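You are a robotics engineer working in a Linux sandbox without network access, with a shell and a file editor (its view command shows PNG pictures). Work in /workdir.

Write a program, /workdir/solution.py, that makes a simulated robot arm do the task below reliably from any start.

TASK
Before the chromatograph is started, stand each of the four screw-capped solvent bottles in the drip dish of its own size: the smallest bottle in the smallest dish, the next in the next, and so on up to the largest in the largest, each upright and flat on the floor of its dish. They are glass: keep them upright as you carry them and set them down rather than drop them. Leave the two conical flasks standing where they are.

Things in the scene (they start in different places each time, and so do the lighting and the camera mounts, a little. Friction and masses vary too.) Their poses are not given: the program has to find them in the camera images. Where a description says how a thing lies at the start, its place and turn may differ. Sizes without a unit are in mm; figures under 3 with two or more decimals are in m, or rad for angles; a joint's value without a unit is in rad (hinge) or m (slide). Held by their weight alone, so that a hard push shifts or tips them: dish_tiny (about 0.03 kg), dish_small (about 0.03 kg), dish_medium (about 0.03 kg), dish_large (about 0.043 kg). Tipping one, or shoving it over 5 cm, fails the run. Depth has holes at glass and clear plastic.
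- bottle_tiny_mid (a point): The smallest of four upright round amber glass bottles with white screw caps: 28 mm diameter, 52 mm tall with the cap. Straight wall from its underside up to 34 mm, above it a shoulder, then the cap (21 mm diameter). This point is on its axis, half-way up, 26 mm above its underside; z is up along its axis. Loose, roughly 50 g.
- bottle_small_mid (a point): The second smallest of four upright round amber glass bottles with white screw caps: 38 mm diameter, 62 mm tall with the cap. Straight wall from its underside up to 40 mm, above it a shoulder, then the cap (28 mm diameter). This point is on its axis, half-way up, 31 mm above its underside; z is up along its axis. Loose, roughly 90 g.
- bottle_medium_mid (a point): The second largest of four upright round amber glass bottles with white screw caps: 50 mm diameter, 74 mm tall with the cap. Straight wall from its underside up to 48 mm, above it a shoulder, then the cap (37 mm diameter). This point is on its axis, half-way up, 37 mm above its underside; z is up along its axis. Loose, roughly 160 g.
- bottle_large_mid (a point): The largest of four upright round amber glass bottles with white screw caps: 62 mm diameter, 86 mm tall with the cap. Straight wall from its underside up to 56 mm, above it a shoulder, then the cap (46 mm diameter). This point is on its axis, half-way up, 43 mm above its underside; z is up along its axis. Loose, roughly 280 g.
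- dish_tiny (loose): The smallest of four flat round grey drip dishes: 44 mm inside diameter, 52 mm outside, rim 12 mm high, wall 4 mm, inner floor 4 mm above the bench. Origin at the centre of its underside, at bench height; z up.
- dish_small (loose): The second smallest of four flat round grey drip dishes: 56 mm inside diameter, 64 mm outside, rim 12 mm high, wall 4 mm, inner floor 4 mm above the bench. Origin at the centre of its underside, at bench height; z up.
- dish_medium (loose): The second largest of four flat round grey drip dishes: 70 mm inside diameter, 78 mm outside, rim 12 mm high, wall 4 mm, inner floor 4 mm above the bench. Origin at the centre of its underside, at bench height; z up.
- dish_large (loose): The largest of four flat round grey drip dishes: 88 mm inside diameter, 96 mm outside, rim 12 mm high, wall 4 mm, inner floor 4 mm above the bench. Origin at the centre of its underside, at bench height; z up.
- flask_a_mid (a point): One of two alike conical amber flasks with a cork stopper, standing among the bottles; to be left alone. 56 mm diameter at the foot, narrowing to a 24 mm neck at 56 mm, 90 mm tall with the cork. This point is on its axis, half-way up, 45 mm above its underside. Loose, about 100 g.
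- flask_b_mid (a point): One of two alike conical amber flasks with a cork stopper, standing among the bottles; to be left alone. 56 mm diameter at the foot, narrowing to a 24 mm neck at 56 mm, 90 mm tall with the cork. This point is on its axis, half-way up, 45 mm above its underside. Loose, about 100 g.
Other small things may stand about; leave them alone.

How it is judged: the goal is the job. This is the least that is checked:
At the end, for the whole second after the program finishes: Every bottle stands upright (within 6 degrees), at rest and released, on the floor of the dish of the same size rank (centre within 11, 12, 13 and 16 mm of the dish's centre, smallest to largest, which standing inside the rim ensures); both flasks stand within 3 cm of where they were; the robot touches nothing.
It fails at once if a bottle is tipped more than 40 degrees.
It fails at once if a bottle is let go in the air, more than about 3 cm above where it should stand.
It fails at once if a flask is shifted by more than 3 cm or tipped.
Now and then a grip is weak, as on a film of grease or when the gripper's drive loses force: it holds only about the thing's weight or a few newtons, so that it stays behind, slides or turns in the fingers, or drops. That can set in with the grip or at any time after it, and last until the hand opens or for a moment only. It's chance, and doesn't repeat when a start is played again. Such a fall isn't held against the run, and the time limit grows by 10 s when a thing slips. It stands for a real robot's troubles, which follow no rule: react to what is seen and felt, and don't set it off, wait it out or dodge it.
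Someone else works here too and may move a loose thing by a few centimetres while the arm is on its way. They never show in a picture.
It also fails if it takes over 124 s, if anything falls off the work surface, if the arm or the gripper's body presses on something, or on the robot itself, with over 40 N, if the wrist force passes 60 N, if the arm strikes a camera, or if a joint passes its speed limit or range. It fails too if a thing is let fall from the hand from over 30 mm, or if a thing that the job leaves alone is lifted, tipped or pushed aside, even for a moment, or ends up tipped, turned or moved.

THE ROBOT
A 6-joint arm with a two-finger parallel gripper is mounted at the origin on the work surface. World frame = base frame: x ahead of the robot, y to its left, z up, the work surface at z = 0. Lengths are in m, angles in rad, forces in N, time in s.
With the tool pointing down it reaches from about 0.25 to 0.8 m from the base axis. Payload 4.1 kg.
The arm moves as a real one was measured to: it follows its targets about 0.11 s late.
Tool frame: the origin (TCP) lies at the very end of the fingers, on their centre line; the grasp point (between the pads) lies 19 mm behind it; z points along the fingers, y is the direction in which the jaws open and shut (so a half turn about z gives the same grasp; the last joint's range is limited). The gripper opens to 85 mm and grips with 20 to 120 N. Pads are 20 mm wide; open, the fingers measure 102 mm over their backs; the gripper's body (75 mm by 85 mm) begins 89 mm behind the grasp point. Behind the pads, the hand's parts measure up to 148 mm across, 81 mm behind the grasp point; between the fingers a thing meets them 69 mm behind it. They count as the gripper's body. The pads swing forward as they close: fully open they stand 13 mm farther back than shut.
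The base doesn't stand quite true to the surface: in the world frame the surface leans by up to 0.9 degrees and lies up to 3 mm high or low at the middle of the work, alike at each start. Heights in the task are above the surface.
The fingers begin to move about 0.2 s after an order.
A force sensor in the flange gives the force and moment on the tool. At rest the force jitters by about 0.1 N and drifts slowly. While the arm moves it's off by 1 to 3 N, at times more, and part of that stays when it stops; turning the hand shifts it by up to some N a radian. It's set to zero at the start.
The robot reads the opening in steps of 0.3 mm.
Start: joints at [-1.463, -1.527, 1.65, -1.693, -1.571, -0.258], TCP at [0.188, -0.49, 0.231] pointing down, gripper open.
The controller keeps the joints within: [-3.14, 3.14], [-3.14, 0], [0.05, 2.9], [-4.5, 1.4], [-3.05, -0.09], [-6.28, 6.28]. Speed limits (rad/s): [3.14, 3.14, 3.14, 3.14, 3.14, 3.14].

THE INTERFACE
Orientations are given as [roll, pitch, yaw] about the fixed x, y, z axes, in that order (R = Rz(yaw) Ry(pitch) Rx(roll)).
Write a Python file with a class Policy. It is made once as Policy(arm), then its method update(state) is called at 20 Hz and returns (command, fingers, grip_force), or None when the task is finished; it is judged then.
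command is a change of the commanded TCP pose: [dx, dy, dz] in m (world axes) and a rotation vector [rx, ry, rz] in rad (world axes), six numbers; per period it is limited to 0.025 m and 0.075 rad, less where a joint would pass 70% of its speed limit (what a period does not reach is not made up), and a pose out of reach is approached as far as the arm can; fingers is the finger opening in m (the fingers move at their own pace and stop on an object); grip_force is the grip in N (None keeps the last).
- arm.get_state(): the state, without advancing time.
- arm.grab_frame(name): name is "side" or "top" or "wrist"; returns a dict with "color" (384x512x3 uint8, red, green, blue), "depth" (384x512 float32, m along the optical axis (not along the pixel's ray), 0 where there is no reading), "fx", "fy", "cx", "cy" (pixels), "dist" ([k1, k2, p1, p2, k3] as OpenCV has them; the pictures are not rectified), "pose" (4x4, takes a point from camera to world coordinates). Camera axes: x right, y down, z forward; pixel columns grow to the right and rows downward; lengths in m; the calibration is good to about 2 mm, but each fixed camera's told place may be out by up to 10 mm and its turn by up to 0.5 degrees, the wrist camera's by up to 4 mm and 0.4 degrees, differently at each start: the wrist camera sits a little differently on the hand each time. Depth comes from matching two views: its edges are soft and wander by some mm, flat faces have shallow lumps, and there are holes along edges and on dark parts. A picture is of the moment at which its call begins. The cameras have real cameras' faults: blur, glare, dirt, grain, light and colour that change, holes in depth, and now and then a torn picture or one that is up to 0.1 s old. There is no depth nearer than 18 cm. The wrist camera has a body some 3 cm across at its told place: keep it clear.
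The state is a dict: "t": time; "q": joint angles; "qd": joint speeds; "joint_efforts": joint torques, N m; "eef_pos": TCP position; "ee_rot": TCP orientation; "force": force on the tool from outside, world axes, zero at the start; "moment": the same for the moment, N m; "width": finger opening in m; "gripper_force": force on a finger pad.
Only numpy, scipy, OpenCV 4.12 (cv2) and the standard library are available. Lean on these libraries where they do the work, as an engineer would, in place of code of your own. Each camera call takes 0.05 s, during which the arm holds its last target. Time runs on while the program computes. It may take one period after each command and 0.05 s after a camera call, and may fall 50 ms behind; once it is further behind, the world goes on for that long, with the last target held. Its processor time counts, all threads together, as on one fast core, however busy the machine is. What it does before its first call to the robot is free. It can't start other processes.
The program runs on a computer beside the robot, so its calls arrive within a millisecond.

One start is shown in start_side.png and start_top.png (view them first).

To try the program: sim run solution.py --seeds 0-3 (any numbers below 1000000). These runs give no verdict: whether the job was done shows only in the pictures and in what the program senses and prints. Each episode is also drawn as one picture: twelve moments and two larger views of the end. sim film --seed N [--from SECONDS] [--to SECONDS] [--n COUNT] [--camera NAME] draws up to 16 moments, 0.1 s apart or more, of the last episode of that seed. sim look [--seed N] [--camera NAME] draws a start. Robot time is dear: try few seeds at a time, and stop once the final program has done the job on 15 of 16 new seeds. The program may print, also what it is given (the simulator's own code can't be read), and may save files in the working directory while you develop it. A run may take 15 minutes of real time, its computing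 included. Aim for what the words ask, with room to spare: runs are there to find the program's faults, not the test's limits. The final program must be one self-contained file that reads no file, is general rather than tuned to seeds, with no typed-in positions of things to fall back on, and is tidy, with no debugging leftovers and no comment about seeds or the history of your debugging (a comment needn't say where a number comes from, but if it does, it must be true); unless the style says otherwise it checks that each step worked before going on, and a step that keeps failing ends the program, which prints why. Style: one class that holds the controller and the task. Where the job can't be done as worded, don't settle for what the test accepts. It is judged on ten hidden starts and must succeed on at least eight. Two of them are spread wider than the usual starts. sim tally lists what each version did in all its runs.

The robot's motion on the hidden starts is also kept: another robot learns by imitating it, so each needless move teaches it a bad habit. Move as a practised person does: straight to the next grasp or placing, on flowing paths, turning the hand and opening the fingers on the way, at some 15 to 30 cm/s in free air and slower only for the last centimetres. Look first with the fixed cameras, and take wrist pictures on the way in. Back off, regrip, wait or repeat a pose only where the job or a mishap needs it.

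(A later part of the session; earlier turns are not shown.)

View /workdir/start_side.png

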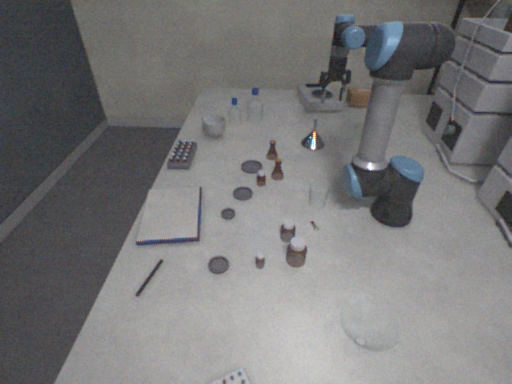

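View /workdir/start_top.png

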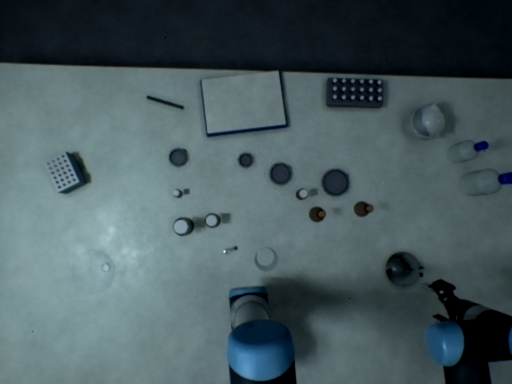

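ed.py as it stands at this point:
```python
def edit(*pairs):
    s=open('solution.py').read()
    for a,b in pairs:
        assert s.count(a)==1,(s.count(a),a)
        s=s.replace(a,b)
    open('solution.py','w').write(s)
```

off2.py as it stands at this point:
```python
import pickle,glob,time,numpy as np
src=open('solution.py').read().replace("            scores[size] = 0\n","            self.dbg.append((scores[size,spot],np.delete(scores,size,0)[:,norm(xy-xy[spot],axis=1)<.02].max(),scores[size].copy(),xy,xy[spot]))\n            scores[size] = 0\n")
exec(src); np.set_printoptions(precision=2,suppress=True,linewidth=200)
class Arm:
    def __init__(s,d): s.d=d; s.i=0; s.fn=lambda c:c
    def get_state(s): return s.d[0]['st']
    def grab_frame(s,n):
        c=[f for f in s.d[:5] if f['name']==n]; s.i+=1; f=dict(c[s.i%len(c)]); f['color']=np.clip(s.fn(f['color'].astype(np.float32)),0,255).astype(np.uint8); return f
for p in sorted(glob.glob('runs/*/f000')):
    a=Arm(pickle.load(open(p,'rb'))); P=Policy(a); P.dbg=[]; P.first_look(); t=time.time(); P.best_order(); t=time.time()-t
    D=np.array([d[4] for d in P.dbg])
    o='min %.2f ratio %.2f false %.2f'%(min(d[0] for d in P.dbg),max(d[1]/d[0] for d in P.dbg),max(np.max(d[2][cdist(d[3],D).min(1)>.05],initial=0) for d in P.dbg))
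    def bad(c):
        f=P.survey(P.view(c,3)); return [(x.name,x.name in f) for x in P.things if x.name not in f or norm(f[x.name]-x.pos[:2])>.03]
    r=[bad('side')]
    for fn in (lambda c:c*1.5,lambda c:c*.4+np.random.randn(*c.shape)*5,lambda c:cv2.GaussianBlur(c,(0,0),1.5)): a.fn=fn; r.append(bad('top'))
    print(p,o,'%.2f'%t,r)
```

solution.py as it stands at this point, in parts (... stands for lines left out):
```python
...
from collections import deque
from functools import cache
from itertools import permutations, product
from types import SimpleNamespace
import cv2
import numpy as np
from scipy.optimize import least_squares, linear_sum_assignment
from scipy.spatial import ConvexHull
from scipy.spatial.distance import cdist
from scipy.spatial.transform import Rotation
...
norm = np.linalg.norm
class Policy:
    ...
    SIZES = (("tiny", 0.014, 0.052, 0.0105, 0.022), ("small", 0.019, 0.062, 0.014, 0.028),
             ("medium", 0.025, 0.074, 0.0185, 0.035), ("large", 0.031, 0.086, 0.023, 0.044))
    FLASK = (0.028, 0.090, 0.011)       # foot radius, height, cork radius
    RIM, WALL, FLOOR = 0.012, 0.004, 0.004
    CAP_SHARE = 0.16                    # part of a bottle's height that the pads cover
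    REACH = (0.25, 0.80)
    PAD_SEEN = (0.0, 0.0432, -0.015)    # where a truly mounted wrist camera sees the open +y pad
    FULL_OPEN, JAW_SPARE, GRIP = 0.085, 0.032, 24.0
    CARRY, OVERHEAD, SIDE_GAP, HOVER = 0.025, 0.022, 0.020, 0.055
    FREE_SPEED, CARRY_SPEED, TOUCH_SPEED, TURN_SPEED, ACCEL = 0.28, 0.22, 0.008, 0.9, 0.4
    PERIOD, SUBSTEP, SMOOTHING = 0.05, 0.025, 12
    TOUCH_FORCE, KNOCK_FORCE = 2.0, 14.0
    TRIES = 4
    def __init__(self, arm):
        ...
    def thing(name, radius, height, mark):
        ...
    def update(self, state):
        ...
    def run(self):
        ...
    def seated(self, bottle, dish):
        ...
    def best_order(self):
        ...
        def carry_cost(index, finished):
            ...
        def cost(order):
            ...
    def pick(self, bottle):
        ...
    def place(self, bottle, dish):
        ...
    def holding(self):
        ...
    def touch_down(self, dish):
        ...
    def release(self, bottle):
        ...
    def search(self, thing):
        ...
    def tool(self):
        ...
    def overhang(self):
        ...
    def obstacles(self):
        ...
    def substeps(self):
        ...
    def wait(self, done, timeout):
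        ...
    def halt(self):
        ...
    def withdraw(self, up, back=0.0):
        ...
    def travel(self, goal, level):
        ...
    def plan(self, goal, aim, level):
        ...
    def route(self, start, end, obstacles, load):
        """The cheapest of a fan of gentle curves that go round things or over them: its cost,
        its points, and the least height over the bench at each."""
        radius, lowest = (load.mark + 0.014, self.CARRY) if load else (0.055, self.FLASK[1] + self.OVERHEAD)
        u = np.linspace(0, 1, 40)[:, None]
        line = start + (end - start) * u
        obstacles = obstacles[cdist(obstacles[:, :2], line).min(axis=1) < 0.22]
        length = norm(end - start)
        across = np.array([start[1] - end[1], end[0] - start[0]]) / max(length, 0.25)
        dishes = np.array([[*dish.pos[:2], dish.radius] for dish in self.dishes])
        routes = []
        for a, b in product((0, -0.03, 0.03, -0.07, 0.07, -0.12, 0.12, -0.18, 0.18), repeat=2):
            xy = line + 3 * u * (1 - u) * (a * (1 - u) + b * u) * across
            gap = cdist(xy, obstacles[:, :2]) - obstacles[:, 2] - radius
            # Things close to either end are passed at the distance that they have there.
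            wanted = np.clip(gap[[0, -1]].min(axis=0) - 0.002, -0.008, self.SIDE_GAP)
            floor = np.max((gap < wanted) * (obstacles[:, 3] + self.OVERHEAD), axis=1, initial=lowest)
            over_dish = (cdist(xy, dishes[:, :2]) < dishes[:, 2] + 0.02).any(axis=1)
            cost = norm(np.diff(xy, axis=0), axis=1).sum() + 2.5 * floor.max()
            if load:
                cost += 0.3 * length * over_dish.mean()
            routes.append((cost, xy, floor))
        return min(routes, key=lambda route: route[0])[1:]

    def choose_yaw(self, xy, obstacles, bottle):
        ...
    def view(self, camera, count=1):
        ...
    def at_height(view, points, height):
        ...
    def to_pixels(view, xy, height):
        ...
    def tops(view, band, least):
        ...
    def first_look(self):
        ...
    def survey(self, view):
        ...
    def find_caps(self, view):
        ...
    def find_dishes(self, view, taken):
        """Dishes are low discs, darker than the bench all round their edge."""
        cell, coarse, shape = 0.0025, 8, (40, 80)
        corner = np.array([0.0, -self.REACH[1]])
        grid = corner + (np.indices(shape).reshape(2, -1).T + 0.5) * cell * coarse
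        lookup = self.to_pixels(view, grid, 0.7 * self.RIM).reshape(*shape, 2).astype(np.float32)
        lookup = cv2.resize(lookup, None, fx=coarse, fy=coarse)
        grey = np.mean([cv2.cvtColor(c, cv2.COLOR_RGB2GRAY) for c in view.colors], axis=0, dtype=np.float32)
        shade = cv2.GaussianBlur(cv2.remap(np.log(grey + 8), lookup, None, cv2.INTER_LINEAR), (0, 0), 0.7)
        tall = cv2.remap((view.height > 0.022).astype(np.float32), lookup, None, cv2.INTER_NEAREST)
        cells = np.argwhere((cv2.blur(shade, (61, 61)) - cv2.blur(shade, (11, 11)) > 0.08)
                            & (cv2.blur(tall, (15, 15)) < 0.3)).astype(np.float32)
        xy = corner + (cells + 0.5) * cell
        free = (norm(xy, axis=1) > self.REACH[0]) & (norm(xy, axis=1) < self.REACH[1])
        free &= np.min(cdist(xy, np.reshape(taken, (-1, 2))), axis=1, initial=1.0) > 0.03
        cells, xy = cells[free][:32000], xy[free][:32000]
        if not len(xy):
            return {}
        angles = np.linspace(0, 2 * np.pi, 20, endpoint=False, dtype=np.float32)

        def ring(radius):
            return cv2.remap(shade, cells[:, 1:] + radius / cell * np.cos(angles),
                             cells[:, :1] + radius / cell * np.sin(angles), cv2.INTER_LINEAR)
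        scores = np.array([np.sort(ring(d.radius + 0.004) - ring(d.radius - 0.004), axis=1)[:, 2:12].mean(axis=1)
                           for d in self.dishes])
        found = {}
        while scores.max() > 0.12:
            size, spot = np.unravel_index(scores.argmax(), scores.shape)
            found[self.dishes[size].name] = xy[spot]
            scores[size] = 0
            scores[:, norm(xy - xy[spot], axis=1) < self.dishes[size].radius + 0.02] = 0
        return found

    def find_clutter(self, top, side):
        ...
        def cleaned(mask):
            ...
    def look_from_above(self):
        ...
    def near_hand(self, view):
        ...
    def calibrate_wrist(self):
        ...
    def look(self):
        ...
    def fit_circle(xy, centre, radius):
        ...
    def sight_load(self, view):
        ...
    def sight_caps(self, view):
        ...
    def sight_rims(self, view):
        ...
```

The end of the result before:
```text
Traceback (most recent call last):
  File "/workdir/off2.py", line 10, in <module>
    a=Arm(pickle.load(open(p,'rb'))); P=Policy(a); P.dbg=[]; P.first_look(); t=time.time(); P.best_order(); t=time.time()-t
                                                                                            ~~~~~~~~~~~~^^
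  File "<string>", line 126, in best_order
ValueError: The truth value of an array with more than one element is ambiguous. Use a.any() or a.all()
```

```bash
cd /workdir; python3 -c "
from ed import edit
edit(('route[0])[1:]','route[0])'))"; OMP_NUM_THREADS=1 python3 off2.py
```

```text
runs/07660/f000 min 1.09 ratio 0.38 false 0.19 0.17 [[('tiny bottle', False), ('flask a', True), ('flask b', True)], [], [], []]
runs/08305/f000 min 0.86 ratio 0.34 false 0.13 0.17 [[('flask a', True), ('flask b', True)], [], [], []]
runs/13310/f000 min 0.51 ratio 0.48 false 0.18 0.16 [[('flask a', True), ('flask b', True)], [], [], []]
runs/22091/f000 min 0.85 ratio 0.43 false 0.30 0.17 [[('flask a', True), ('flask b', True)], [], [], []]
runs/33115/f000 min 0.44 ratio 0.64 false 0.19 0.15 [[('flask a', True), ('flask b', True)], [], [], []]
runs/51813/f000 min 0.48 ratio 0.47 false 0.04 0.15 [[('flask a', True), ('flask b', True)], [], [], []]
runs/54053/f000 min 0.71 ratio 0.41 false 0.22 0.17 [[], [], [], []]
runs/55859/f000 min 0.72 ratio 0.42 false 0.33 0.15 [[], [], [], []]
runs/58295/f000 min 0.46 ratio 0.51 false 0.29 0.15 [[('tiny bottle', False), ('flask a', True), ('flask b', True), ('tiny dish', True)], [], [], []]
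runs/64249/f000 min 0.88 ratio 0.38 false 0.09 0.17 [[('tiny bottle', False)], [], [], []]
runs/68159/f000 min 0.64 ratio 0.50 false 0.15 0.20 [[('tiny bottle', False), ('tiny dish', True), ('small dish', True), ('medium dish', True)], [], [], []]
runs/74607/f000 min 0.63 ratio 0.45 false 0.20 0.17 [[], [], [], []]
runs/75879/f000 min 0.63 ratio 0.43 false 0.11 0.16 [[], [], [], []]
```

```bash
cd /workdir; python3 - <<'E'
from ed import edit
s=open('solution.py').read()
def between(a,b): return s[s.index(a):s.index(b)]
edit((between("        tall = cv2.remap(","        xy = corner + (cells"),'''        height = cv2.remap(view.height, lookup, None, cv2.INTER_NEAREST)
        tall = cv2.blur((height > 0.022).astype(np.float32), (15, 15))
        raised = cv2.blur(np.where(abs(height) < 0.022, height, self.FLOOR), (17, 17)) / self.FLOOR
        dark = cv2.blur(shade, (61, 61)) - cv2.blur(shade, (11, 11))
        cells = np.argwhere((dark > 0.08) & (tall < 0.3)).astype(np.float32)
'''),
(between("        scores = np.array([np.sort(","        found = {}\n        while"),'''        edges = np.sort([ring(d.radius + 0.004) - ring(d.radius - 0.004) for d in self.dishes])
        solid = np.clip(0.5 + 0.5 * raised[tuple(cells.astype(int).T)], 0.5, 1)    # a shadow is flat
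        scores = edges[:, :, 2:12].mean(axis=2) * solid
'''))
E
OMP_NUM_THREADS=1 python3 off2.py | cut -c1-50; OMP_NUM_THREADS=1 python3 off2.py | grep -vc '\[\], \[\], \[\]\]$'
cat > inj.txt <<'E'

Logged=Policy
class Policy(Logged):
    """fault injection: wrong beliefs, and a low release in mid-carry"""
    n=0; did=set(); drop=0
    def travel(s,goal,level):
        s.n+=1; s.goal=goal
        if s.n in (3,4,5):
            u=goal.pos[:2]/norm(goal.pos[:2]); d=0.04*(u if s.n<5 else np.array([-u[1],u[0]]))
            goal.pos[:2]+=d; goal.sighting=None
            if goal.top_xy is not None: goal.top_xy=goal.top_xy+d
            print('INJ shift',goal.name,round(s.state['t'],2))
        return (yield from super().travel(goal,level))
    def update(s,st):
        r=super().update(st)
        if r and s.load and s.load.name not in s.did and s.n!=4 and st['eef_pos'][2]-s.foot[2]<0.026:
            d=norm(st['eef_pos'][:2]-s.goal.pos[:2])
            if d<(0.2 if s.n==2 else 0.06+s.goal.radius) and norm(s.guide[-1]-s.guide[0])>.03:
                s.did.add(s.load.name); s.drop=2; print('INJ drop',s.load.name,round(st['t'],2))
        if s.drop and r: s.drop-=1; return r[0],s.gripped_width+0.008,r[2]
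        return r
E
cat solution.py wrap.txt inj.txt > inj.py; sim run inj.py --seeds 5-7
```

```text
runs/07660/f000 min 0.96 ratio 0.38 false 0.19 0.1
runs/08305/f000 min 0.72 ratio 0.34 false 0.13 0.1
runs/13310/f000 min 0.48 ratio 0.40 false 0.13 0.1
runs/22091/f000 min 0.85 ratio 0.43 false 0.29 0.1
runs/33115/f000 min 0.42 ratio 0.63 false 0.19 0.1
runs/51813/f000 min 0.41 ratio 0.47 false 0.04 0.1
runs/54053/f000 min 0.71 ratio 0.41 false 0.22 0.1
runs/55859/f000 min 0.72 ratio 0.42 false 0.28 0.1
runs/58295/f000 min 0.42 ratio 0.51 false 0.28 0.1
runs/64249/f000 min 0.81 ratio 0.38 false 0.09 0.1
runs/68159/f000 min 0.56 ratio 0.50 false 0.15 0.1
runs/74607/f000 min 0.63 ratio 0.45 false 0.20 0.1
runs/75879/f000 min 0.61 ratio 0.43 false 0.11 0.1
0
seed 5: ran (18.87 s, 0.28 s of it while the program computed)
  peaks (forces smoothed over 0.04 s; joint_speed as a share of its limit): {'wrist_N': 6.03, 'joint_speed': 0.31}
  printed:
    INJ drop medium bottle 3.62
    medium bottle: it slipped out of the fingers
    INJ shift medium bottle 4.02
    INJ shift medium dish 6.12
    INJ shift tiny bottle 8.42
    INJ drop tiny bottle 12.67
    tiny bottle: it slipped out of the fingers
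    Stopped: the tiny bottle is nowhere to be seen standing
    runs/13310 cam [2.3 2.1 2.8] | off/rise [(44.1, 0.4), (89.4, 0.3), (1.6, 4.4), (247.6, 0.0)]
seed 6: ran (11.22 s, 0.28 s of it while the program computed)
  peaks (forces smoothed over 0.04 s; joint_speed as a share of its limit): {'wrist_N': 2.94, 'joint_speed': 0.18}
  printed:
    INJ drop tiny bottle 5.03
    tiny bottle: it slipped out of the fingers
    INJ shift tiny bottle 5.43
    Stopped: the tiny bottle is nowhere to be seen standing
    runs/64249 cam [-0.2  1.6 -3.2] | off/rise [(146.9, -0.1), (125.8, 0.0), (291.6, -0.4), (245.6, 0.0)]
seed 7: ran (17.15 s, 0.25 s of it while the program computed)
  peaks (forces smoothed over 0.04 s; joint_speed as a share of its limit): {'wrist_N': 7.2, 'joint_speed': 0.35}
  printed:
    INJ drop small bottle 3.52
    small bottle: it slipped out of the fingers
    INJ shift small bottle 3.98
    INJ shift small dish 5.38
    INJ shift large bottle 7.47
    INJ drop large bottle 10.97
    large bottle: it slipped out of the fingers
    Stopped: the large bottle is nowhere to be seen standing
    runs/55859 cam [ 0.  -0.1 -0.4] | off/rise [(140.0, 0.0), (0.7, 4.1), (335.5, -0.2), (56.1, 0.1)]
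seed 5 drawn, picture: /workdir/pics/film_29_5.png
seed 6 drawn, picture: /workdir/pics/film_29_6.png
seed 7 drawn, picture: /workdir/pics/film_29_7.png
3 run
```

```bash
cd /workdir; sim film --seed 5 --from 12.8 --to 13.9 --n 8 --camera wrist; sim film --seed 6 --from 5.2 --to 6.2 --n 8 --camera wrist; sim film --seed 7 --from 11.1 --to 12.1 --n 8 --camera wrist; python3 -c "
import cv2,glob,numpy as np
r=[]
for s in (5,6,7):
    a=cv2.imread(sorted(glob.glob(f'pics/part_*_{s}.png'))[-1]); b=cv2.imread(f'pics/film_29_{s}.png')[675:,:600]; r.append(np.hstack([a,b]))
cv2.imwrite('m.png',np.vstack(r))"
```

View /workdir/m.png

```text
picture: /workdir/pics/part_1_5.png
picture: /workdir/pics/part_2_6.png
picture: /workdir/pics/part_3_7.png
Traceback (most recent call last):
  File "<string>", line 5, in <module>
    a=cv2.imread(sorted(glob.glob(f'pics/part_*_{s}.png'))[-1]); b=cv2.imread(f'pics/film_29_{s}.png')[675:,:600]; r.append(np.hstack([a,b]))
                                                                                                                            ~~~~~~~~~^^^^^^^
ValueError: all the input array dimensions except for the concatenation axis must match exactly, but along dimension 0, the array at index 0 has size 900 and the array at index 1 has size 450
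```

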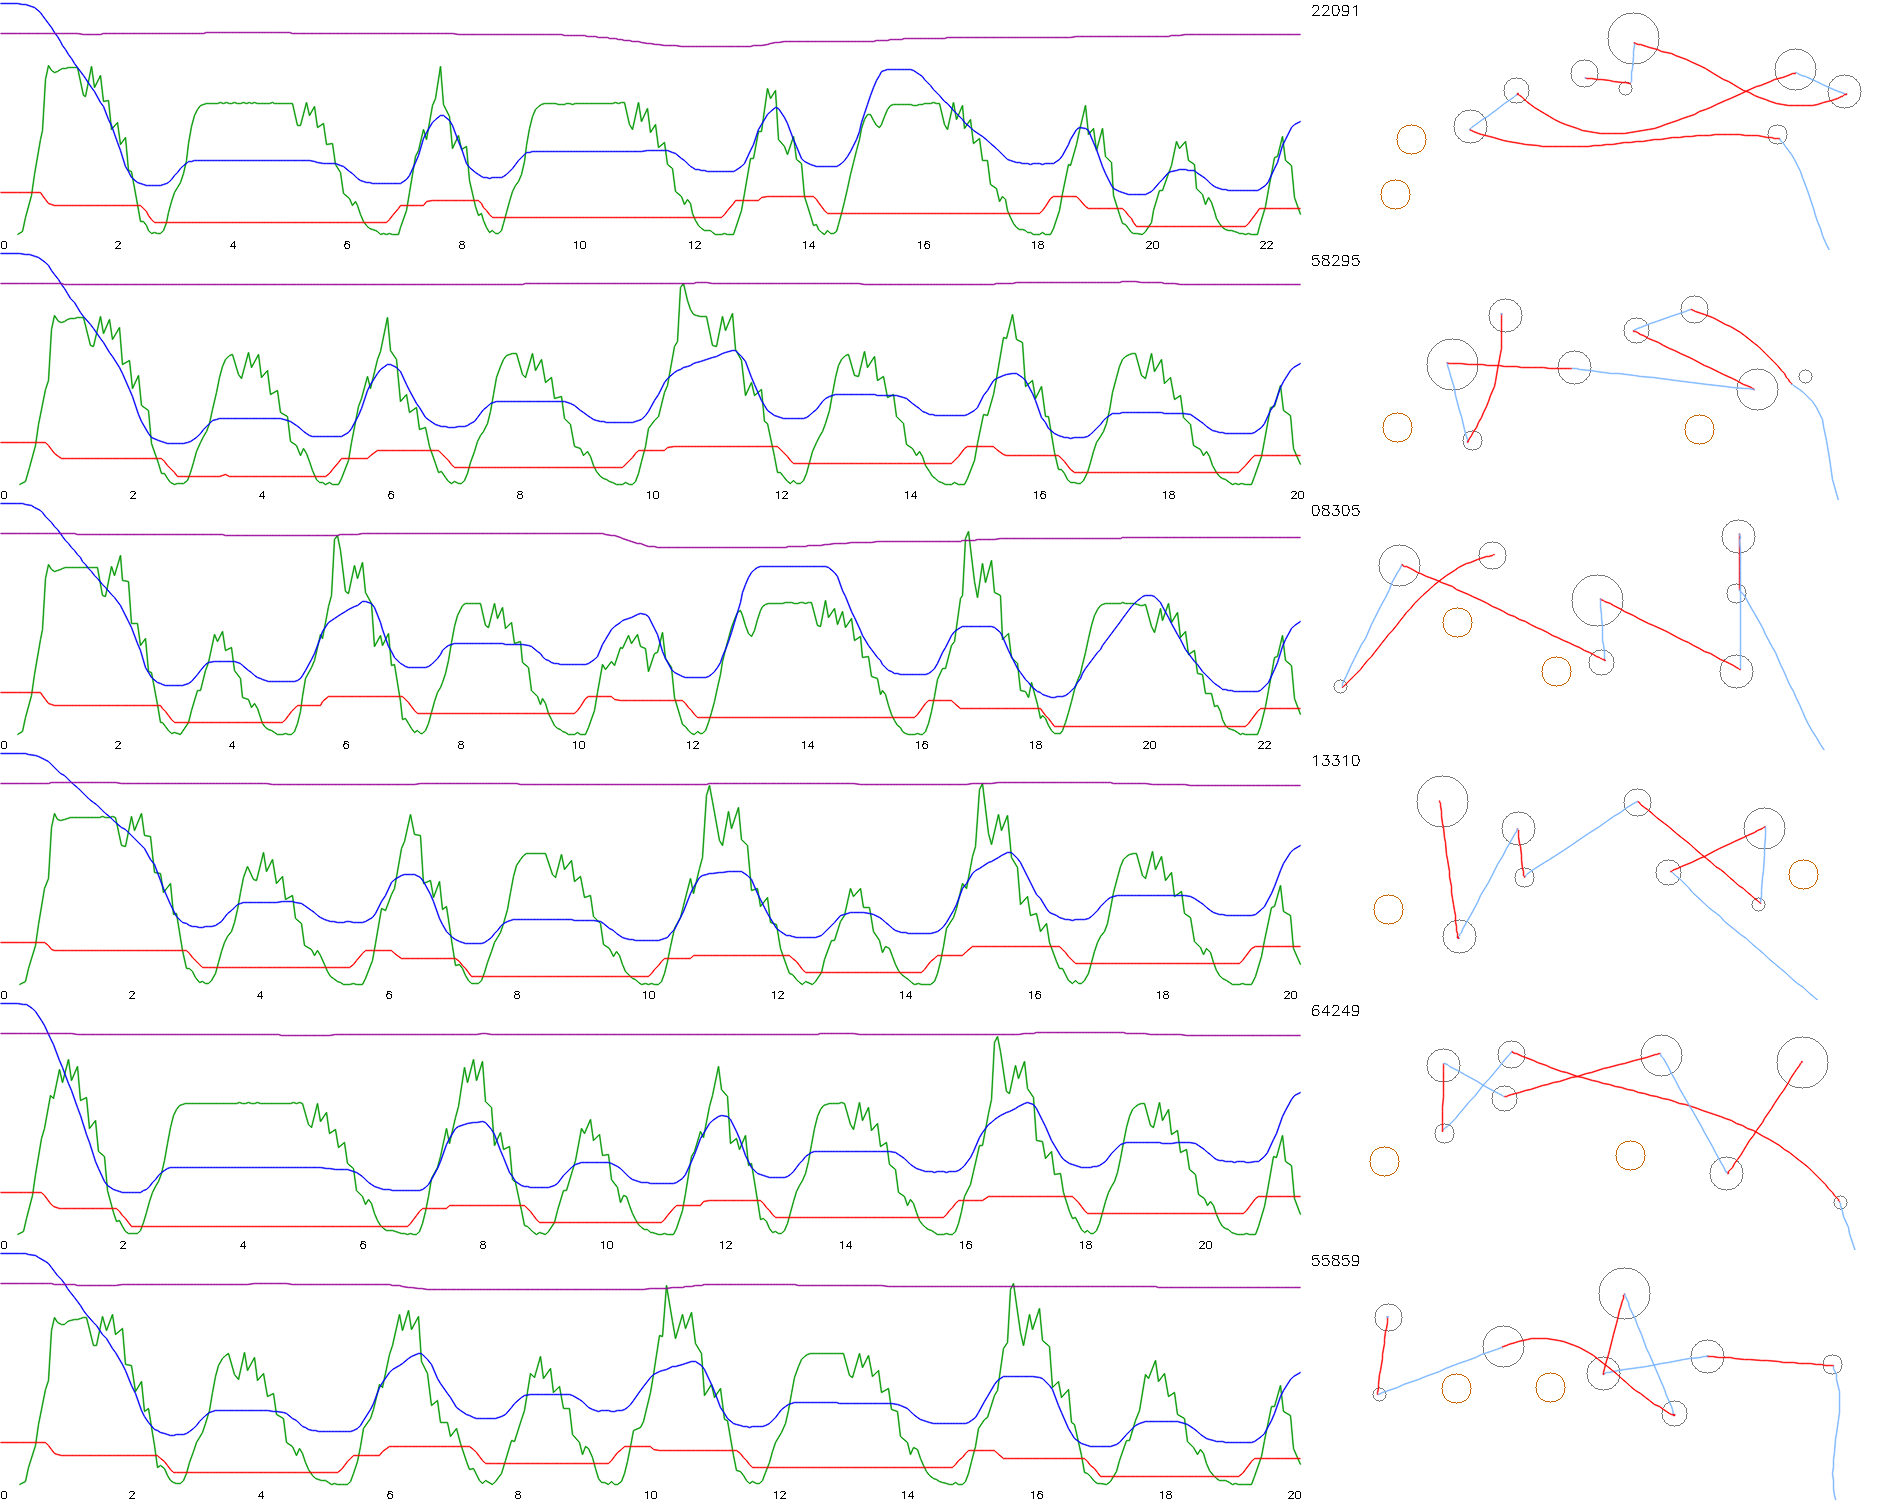

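```bash
cd /workdir; python3 -c "
import cv2,glob,numpy as np
r=[]
for s in (5,6,7):
    a=cv2.imread(sorted(glob.glob(f'pics/part_*_{s}.png'))[-1]); b=cv2.imread(f'pics/film_29_{s}.png')[675:,:600]; r.append(np.hstack([cv2.resize(a,(880,660)),cv2.resize(b,(880,660))]))
cv2.imwrite('m.png',np.vstack(r))"
```

View /workdir/m.png

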